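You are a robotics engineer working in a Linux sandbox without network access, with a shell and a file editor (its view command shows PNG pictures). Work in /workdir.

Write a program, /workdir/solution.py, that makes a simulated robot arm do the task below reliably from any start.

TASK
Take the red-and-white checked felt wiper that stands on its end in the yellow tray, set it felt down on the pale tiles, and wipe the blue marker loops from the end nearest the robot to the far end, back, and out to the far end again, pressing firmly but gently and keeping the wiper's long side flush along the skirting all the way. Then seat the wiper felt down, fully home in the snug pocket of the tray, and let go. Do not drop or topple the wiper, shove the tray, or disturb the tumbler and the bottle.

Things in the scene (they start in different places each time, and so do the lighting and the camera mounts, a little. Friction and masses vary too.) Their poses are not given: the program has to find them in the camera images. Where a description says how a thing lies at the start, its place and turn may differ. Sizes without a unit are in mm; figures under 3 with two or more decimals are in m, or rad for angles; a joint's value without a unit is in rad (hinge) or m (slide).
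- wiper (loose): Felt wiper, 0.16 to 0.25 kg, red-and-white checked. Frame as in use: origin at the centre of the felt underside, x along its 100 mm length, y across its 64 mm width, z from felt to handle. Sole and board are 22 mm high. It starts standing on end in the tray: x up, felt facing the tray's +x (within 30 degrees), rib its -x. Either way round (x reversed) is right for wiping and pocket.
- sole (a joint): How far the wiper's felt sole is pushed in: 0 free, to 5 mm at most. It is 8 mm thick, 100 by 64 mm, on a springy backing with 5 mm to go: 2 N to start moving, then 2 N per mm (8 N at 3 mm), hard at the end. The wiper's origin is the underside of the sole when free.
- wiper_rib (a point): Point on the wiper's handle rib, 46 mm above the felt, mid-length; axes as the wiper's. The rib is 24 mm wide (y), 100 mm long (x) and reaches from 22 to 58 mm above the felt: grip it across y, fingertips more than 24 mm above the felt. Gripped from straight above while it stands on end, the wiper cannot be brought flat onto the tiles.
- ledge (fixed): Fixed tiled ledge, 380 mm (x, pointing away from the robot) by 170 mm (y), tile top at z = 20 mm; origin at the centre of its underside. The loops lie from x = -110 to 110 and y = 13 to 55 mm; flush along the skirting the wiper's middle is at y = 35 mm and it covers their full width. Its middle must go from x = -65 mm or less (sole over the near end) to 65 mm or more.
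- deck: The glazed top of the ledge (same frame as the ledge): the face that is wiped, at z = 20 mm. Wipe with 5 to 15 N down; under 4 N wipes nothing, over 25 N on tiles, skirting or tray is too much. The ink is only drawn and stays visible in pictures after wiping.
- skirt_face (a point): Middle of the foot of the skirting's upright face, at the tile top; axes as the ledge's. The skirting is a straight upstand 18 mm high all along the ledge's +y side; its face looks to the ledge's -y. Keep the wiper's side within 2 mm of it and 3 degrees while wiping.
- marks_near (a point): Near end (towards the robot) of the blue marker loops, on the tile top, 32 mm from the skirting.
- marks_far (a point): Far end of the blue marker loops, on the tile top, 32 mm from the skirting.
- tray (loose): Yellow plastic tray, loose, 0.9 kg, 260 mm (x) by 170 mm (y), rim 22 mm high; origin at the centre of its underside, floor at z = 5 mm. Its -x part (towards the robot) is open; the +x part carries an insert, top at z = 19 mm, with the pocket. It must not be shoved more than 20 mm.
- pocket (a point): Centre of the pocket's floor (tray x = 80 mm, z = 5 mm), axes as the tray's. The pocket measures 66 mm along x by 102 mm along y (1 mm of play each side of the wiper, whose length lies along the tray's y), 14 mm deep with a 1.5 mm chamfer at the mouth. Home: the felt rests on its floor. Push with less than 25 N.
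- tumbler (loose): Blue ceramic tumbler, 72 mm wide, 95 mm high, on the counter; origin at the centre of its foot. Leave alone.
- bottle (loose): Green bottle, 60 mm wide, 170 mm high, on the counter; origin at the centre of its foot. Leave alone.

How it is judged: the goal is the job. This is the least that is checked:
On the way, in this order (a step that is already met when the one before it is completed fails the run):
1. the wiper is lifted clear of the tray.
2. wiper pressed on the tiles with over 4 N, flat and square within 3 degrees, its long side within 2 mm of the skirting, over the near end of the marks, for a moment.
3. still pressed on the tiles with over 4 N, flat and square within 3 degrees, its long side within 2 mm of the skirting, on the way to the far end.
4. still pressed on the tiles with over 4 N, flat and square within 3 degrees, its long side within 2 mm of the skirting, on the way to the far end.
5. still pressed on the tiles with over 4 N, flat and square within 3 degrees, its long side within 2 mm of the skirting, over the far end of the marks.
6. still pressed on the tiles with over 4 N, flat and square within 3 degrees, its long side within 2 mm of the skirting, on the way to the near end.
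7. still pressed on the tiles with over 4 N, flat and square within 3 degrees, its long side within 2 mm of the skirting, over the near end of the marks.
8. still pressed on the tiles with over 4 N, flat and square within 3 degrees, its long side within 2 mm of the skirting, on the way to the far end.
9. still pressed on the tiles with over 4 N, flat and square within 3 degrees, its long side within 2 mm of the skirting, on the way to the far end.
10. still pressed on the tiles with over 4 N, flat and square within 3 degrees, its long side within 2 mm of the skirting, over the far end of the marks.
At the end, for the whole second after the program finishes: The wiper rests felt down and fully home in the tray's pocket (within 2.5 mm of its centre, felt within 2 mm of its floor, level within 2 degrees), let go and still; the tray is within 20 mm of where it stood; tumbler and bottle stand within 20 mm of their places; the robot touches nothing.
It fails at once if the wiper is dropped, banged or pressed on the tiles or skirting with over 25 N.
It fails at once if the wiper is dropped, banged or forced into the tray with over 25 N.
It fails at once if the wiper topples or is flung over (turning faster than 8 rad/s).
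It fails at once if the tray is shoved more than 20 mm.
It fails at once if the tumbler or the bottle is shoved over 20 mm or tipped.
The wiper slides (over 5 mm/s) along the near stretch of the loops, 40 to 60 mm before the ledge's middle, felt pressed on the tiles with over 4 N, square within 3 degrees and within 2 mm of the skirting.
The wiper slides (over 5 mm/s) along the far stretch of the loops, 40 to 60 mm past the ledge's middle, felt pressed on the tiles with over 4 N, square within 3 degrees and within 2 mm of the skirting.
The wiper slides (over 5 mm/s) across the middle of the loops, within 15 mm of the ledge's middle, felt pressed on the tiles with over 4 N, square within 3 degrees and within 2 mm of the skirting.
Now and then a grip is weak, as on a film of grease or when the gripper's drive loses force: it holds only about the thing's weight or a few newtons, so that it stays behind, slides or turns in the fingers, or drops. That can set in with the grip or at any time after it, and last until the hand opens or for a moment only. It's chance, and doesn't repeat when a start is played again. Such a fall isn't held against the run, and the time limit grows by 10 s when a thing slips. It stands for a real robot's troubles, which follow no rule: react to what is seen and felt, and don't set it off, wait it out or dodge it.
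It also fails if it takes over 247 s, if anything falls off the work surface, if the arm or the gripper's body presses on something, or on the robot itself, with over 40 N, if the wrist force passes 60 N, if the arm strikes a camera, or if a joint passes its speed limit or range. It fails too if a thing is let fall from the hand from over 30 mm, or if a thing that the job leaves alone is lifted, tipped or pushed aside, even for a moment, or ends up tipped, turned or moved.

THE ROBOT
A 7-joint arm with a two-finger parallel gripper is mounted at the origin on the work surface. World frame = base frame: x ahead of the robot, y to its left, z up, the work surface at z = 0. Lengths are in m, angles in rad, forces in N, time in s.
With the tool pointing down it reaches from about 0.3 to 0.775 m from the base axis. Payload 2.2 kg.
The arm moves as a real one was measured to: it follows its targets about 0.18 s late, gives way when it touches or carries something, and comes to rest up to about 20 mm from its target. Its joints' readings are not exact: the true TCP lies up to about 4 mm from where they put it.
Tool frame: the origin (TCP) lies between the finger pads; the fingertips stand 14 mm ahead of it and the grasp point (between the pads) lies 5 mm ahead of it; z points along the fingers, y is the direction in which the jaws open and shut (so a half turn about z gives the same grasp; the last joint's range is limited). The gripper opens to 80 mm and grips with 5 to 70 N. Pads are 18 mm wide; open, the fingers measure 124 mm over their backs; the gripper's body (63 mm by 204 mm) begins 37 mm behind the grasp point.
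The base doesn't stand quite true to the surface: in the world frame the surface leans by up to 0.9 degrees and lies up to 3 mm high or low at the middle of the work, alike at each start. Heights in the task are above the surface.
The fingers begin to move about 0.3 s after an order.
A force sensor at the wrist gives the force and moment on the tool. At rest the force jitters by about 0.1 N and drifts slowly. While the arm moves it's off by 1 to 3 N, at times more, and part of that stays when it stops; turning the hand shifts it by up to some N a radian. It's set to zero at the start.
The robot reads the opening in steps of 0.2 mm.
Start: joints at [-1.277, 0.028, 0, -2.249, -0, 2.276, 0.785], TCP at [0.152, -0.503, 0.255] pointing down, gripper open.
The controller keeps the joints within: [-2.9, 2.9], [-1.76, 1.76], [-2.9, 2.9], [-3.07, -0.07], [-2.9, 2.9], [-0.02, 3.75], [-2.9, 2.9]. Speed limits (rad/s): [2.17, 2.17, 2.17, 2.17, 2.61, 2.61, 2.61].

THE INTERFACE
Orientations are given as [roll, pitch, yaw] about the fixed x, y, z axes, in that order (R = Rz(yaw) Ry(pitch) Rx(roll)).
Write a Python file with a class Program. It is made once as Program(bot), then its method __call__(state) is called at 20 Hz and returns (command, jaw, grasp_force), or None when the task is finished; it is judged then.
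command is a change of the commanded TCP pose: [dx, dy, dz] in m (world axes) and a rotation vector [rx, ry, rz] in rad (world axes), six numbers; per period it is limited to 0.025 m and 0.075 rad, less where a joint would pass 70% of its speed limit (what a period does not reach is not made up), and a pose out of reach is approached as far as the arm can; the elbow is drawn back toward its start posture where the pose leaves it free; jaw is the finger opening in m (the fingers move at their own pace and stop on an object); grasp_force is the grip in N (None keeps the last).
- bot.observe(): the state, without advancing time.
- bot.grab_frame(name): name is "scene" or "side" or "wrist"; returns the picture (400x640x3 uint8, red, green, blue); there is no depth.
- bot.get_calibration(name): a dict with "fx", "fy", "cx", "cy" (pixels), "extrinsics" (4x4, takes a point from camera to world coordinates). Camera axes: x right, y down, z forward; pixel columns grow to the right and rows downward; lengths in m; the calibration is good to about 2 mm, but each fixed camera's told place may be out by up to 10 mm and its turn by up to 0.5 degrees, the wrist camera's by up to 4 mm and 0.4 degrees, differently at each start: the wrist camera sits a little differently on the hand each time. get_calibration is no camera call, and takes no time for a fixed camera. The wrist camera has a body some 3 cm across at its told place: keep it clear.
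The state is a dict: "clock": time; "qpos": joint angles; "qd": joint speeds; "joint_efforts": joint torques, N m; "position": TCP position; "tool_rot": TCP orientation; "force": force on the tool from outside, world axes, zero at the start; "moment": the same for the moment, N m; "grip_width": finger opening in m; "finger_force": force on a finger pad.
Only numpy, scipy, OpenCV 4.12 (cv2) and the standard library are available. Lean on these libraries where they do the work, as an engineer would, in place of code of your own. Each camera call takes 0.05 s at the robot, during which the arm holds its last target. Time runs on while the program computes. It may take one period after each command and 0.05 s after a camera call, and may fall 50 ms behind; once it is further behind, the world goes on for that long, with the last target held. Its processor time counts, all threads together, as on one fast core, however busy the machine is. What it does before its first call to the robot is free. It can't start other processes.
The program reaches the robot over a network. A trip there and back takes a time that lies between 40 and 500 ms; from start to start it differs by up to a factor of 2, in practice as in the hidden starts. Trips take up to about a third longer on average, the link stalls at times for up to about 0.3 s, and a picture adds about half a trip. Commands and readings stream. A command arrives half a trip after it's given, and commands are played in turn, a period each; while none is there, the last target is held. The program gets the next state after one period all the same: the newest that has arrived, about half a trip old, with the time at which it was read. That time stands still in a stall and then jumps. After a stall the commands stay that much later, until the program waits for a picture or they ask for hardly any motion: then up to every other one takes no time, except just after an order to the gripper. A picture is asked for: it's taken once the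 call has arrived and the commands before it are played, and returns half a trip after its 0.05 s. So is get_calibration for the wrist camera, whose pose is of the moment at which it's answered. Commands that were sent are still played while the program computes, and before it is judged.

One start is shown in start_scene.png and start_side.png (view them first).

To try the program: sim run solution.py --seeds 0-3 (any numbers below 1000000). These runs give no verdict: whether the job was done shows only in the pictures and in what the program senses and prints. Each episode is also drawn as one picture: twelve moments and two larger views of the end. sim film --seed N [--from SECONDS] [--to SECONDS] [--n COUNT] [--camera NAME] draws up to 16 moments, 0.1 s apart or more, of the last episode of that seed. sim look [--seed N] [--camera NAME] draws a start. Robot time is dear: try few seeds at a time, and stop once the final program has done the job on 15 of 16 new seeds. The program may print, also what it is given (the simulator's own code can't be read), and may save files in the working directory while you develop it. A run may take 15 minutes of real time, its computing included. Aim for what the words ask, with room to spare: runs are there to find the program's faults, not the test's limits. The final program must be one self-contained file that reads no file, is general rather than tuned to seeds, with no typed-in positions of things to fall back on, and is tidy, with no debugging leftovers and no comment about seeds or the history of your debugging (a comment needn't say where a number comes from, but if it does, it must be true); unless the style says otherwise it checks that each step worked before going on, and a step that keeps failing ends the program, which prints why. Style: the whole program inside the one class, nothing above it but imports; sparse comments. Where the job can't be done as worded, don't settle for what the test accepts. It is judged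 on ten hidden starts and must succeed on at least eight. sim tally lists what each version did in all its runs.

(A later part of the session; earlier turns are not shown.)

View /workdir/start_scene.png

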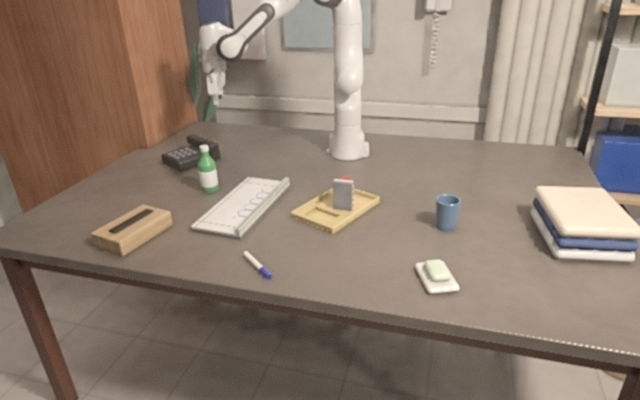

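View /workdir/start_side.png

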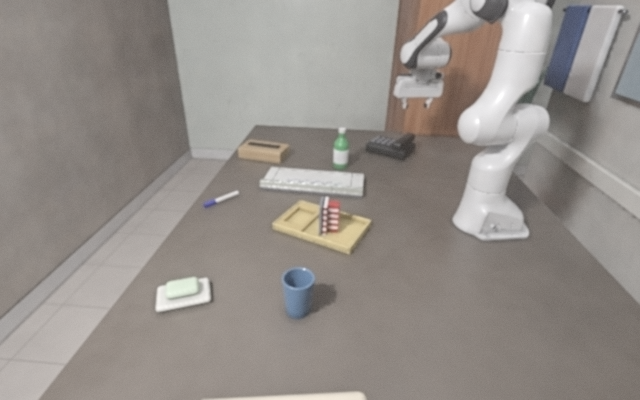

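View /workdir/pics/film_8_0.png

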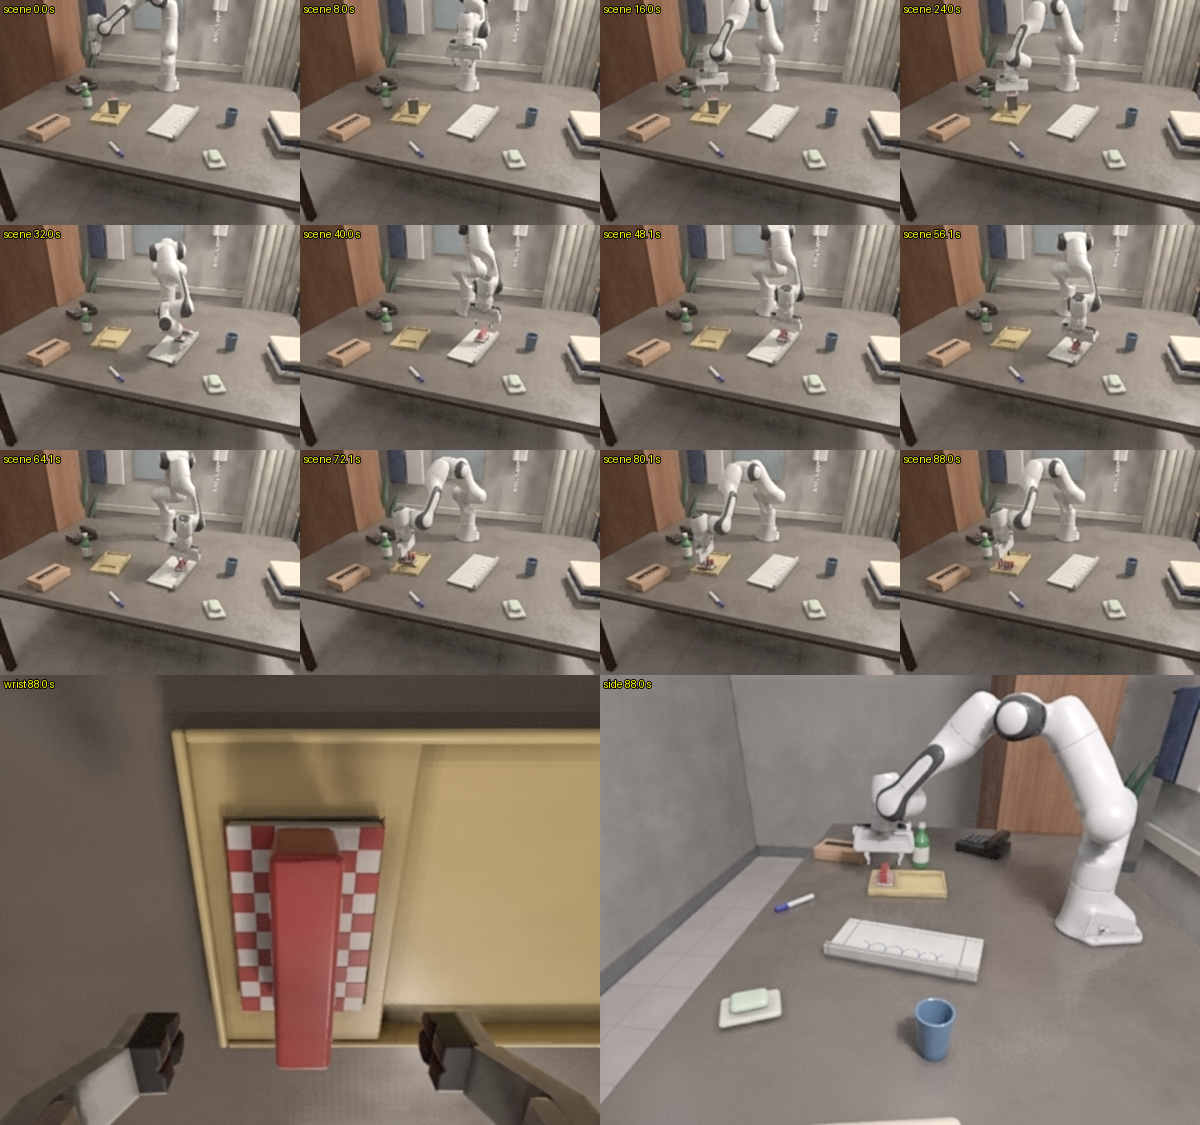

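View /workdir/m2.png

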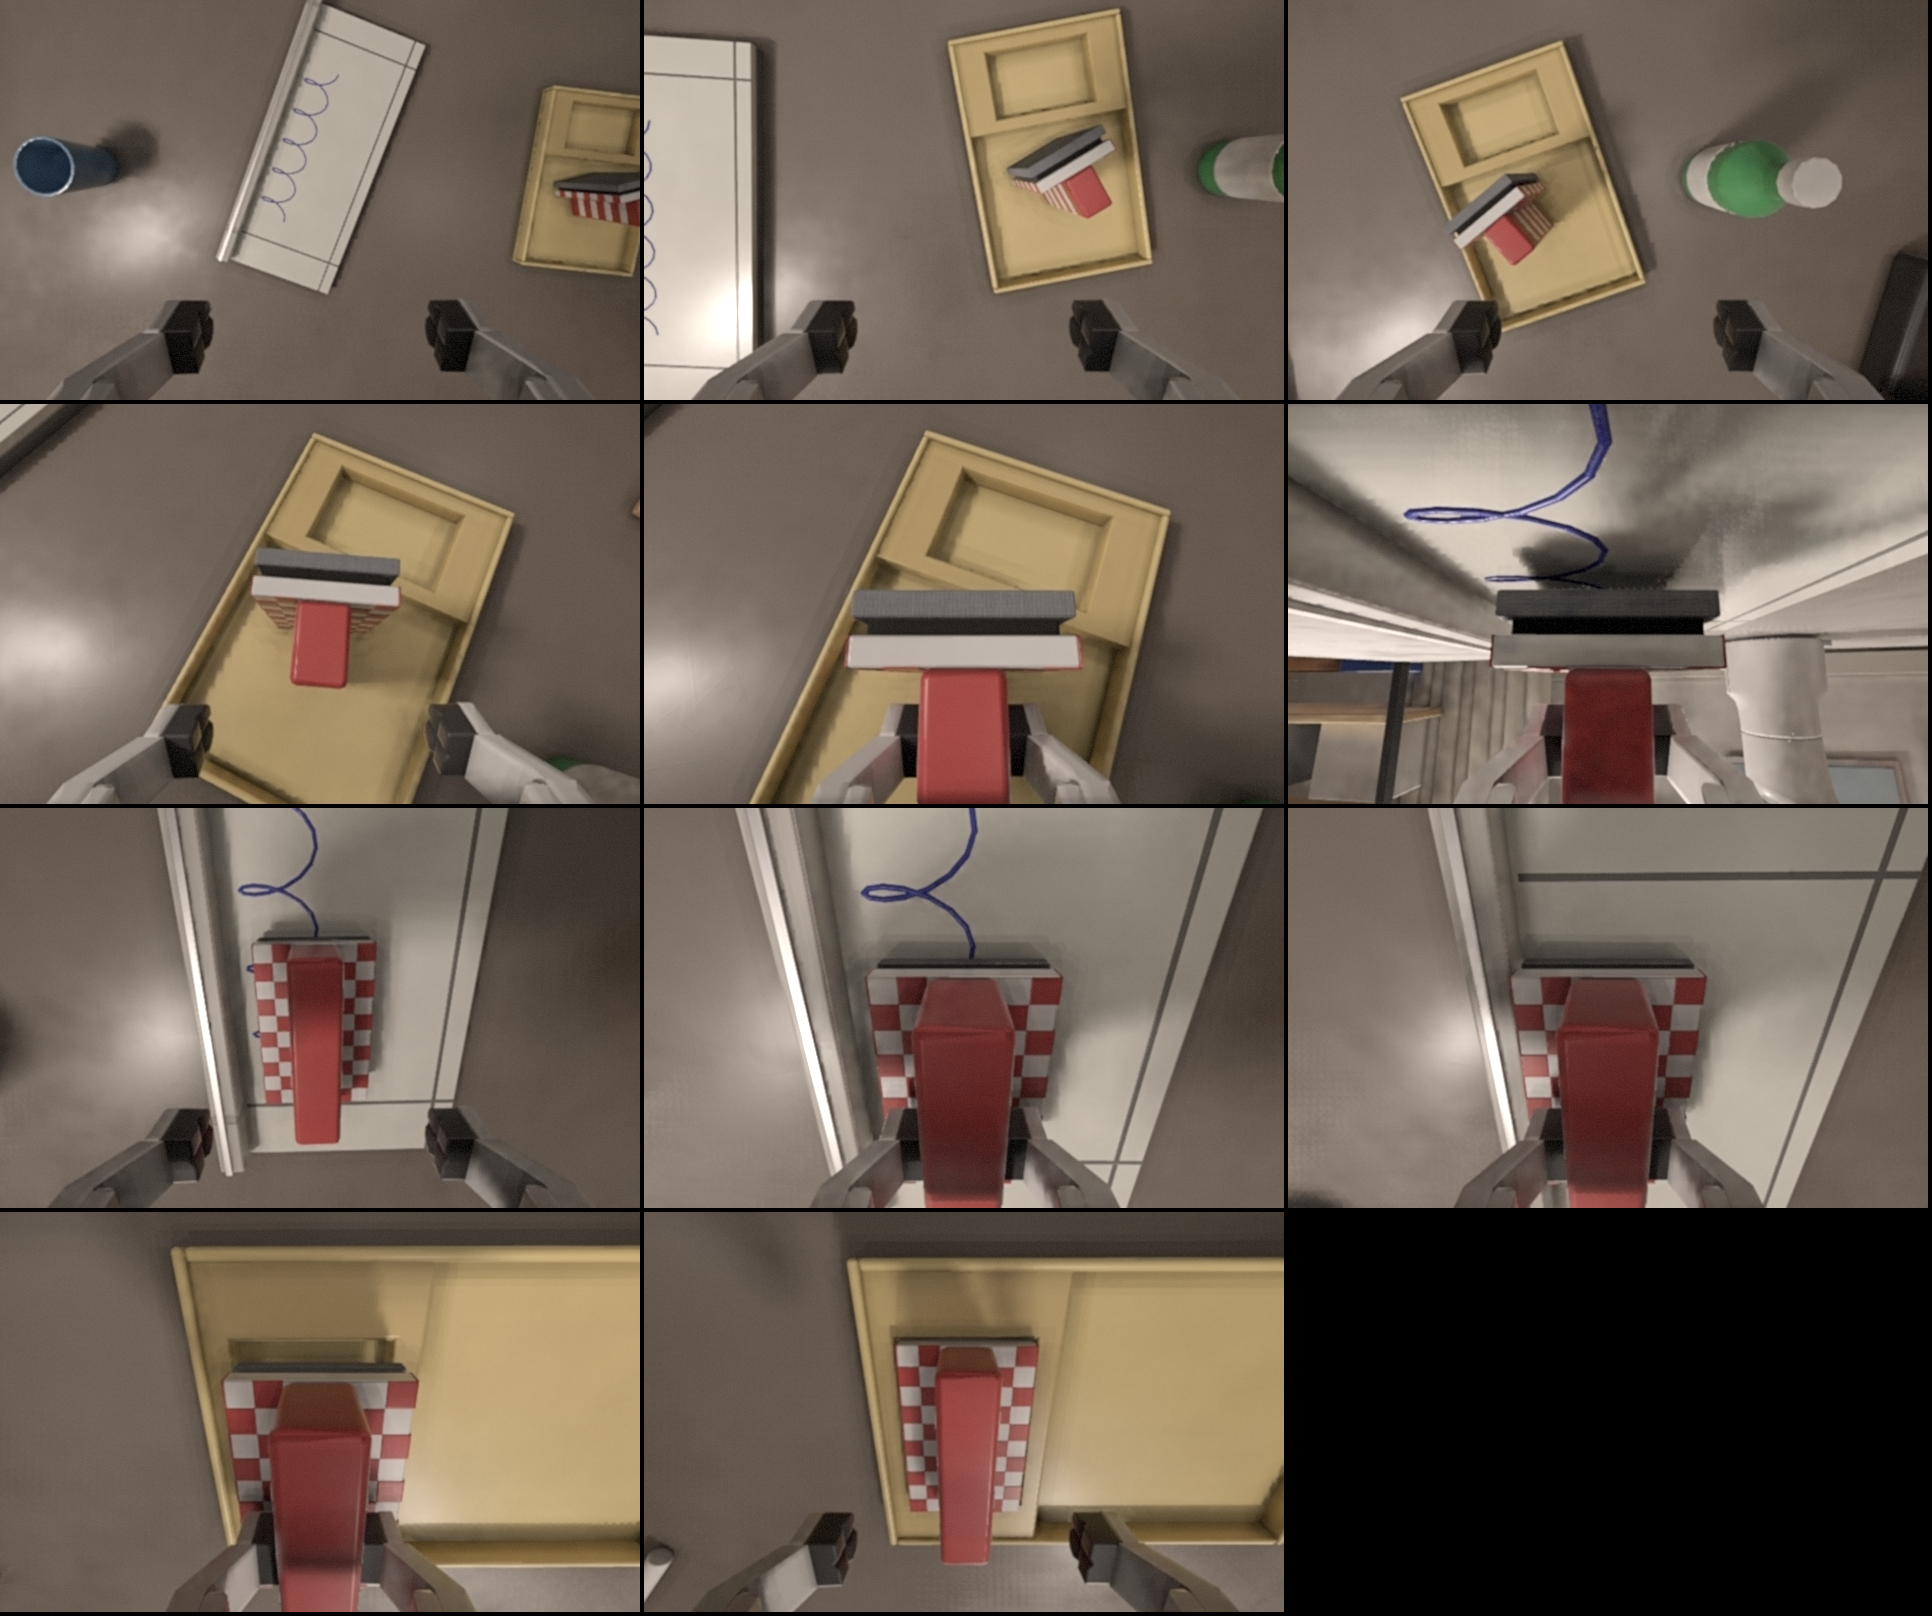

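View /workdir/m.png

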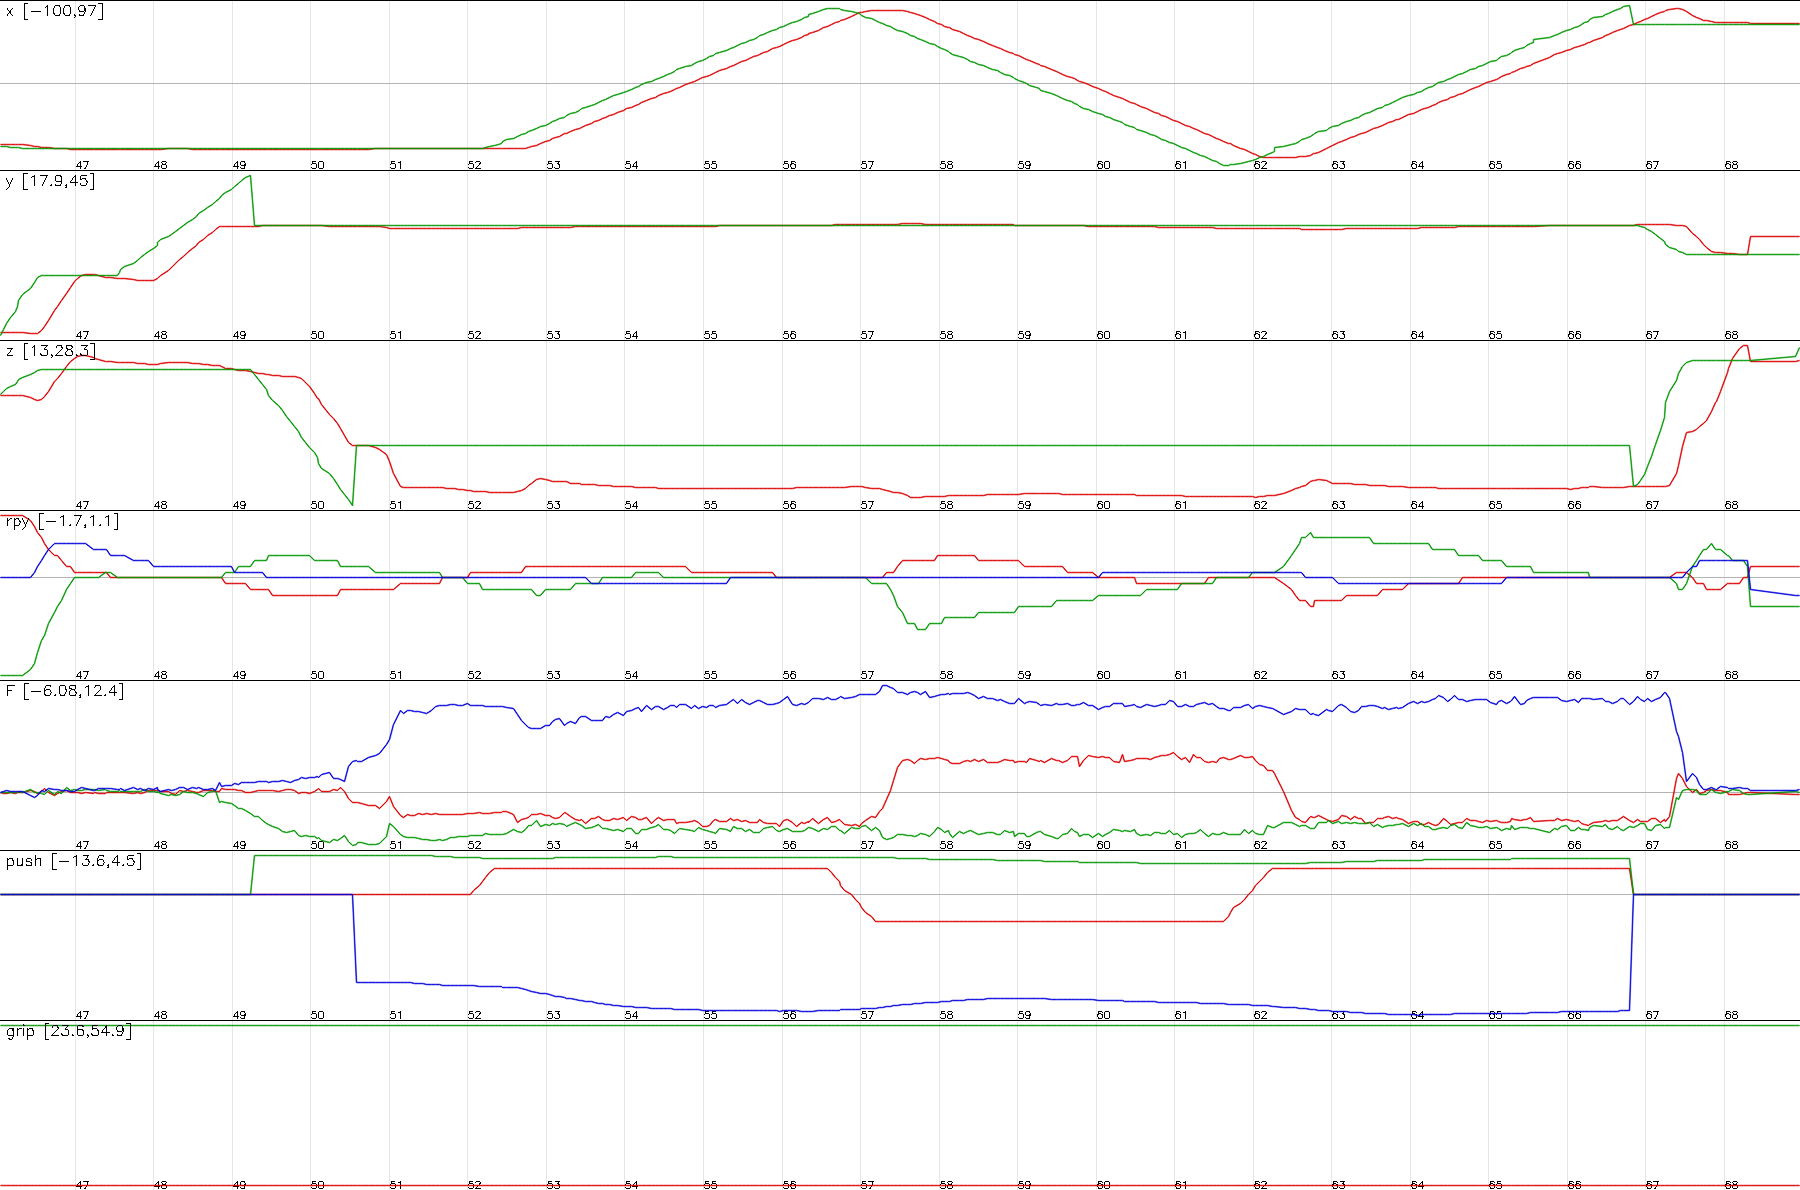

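```bash
cd /workdir; cat > an.py <<'E'
from rv import *
n='391463';r=run(n);o=[]
for i in (6,7,8,9,10,12,13):
    v=pic(n,i);T=v['wiper'] if v['held'] is None else v['tool']@np.linalg.inv(v['held'])
    for k in range(3): T2,s=V.fit_wiper([v],T if k==0 else T2,(4,3,2,1.5,1,1) if k==0 else (1,1,1),V.LOOSE);print(i,P(np.linalg.inv(T)@T2),s)
    c=V.crop(v,V.apply(T2,[0,0,.03]));d=V.draw_wiper(c,T2)
    o.append(cv2.resize(np.uint8(np.dstack([c['red'],d,d*c['clear']])*255),None,fx=3.6,fy=3.6,interpolation=0))
tile(o,4)
r=run('371676');l=r['log'][-1];V.q=l['qpos']+V.READING_OFFSET;V.ref=l['ref'];V.tool=l['tool'];V.obstacles=r['obs'];V.ledge=r['ledge'];W=V.ledge@V.frame((-.08,.015,.02));print(V.q,P(V.ref))
for side in (1,-1):
    g=V.grasp(0,side,0);_,t,J=V.route(V.approach(W@g)+[V.wiping_pose(x,g,W)@g for x in (-.08,.08)]);print(J[::4],[round(V.clearance(q),3) for q in J[::4]])
E
python3 an.py
```

View /workdir/m.png

```text
6 [-0.7 -3.8 -0.9 -4.4 -1.3  0.5] 0.9665604
6 [-0.3 -3.6 -0.6 -4.4 -0.9  0.2] 0.96523476
6 [-1.  -3.2 -0.7 -4.7 -1.  -0.6] 0.9658453
7 [ 0.4  0.2  2.  -0.2 -0.5 -0.5] 0.9630571
7 [ 1.6  1.3  2.   0.1 -0.4 -1.7] 0.96339464
7 [ 2.2  1.   1.9 -0.1 -0.5 -1.5] 0.96316236
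8 [-2.6  1.3 -0.1  0.9 -0.3 -1. ] 0.97993046
8 [-0.3  0.8 -0.1  1.1 -0.4 -0.1] 0.97950757
8 [-1.9 -1.2 -0.3  1.2 -0.5  2.2] 0.9804631
9 [-1.1  1.8 -9.3  1.1  2.8  0.3] 0.93349504
9 [ 0.4  1.8 -7.4  1.1  1.3  0.3] 0.93839085
9 [ 0.8  1.9 -6.9  1.3  1.2  0.1] 0.940912
10 [ 4.7 -0.2  3.8 -0.6 -4.6 -0.4] 0.9636699
10 [ 4.6 -0.3  4.3 -0.5 -4.3 -0.2] 0.9642772
10 [ 5.6 -0.5  4.9 -0.5 -5.2  0.2] 0.9648642
12 [ 0.7  0.3  0.5  0.  -0.7 -0.5] 0.96522117
12 [ 1.1  0.3  0.4  0.1 -1.2 -0.3] 0.9648057
12 [ 0.5  0.4  0.5  0.2 -0.4 -0.5] 0.96473354
13 [-0.8  1.5  0.8  1.1 -0.3 -0.7] 0.9534628
13 [-0.6  1.2  1.3  0.8 -0.3 -0.6] 0.95481133
13 [-0.4  1.3  1.7  0.9 -0.3 -0.6] 0.9554496
[-0.2356  0.8834 -0.162  -1.3886 -0.2659  1.5381 -2.8292] [ 525.2 -270.6  108.9  179.   -47.2 -169.5]
[[-0.2356  0.8834 -0.162  -1.3886 -0.2659  1.5381 -2.8292]
 [-0.3466  0.8431 -0.1372 -1.3641 -0.0175  1.5052 -2.5535]
 [-0.4225  0.725  -0.1339 -1.5525  0.1951  1.685  -2.2648]
 [-0.4475  0.5872 -0.1457 -1.7908  0.3678  1.9457 -1.9806]
 [-0.424   0.4705 -0.1641 -2.0023  0.4881  2.2253 -1.6601]
 [-0.3541  0.397  -0.2007 -2.1503  0.516   2.4668 -1.2432]
 [-0.2413  0.3692 -0.2857 -2.2238  0.4096  2.5936 -0.6907]
 [-0.1368  0.3752 -0.3866 -2.2194  0.2569  2.5532 -0.0986]
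 [-0.2176  0.4852 -0.2933 -2.2038  0.2973  2.6521 -0.1273]
 [-0.1709  0.5854 -0.2475 -2.0087  0.2563  2.5645  0.0208]] [np.float64(0.085), np.float64(0.051), np.float64(0.035), np.float64(0.058), np.float64(0.078), np.float64(0.086), np.float64(0.06), np.float64(0.041), np.float64(0.026), np.float64(0.088)]
[[-0.2356  0.8834 -0.162  -1.3886 -0.2659  1.5381 -2.8292]
 [-0.3706  0.5113 -0.0912 -1.9136 -0.1803  2.1232 -2.8689]
 [-0.5251  0.374  -0.0092 -2.224   0.0121  2.5971 -3.07  ]
 [-0.5016  0.4372 -0.0039 -2.2581  0.0105  2.6945 -3.0407]
 [-0.4053  0.6157  0.0065 -1.9234 -0.0014  2.5387 -2.9249]] [np.float64(0.085), np.float64(0.061), np.float64(0.038), np.float64(0.045), np.float64(0.088)]
```

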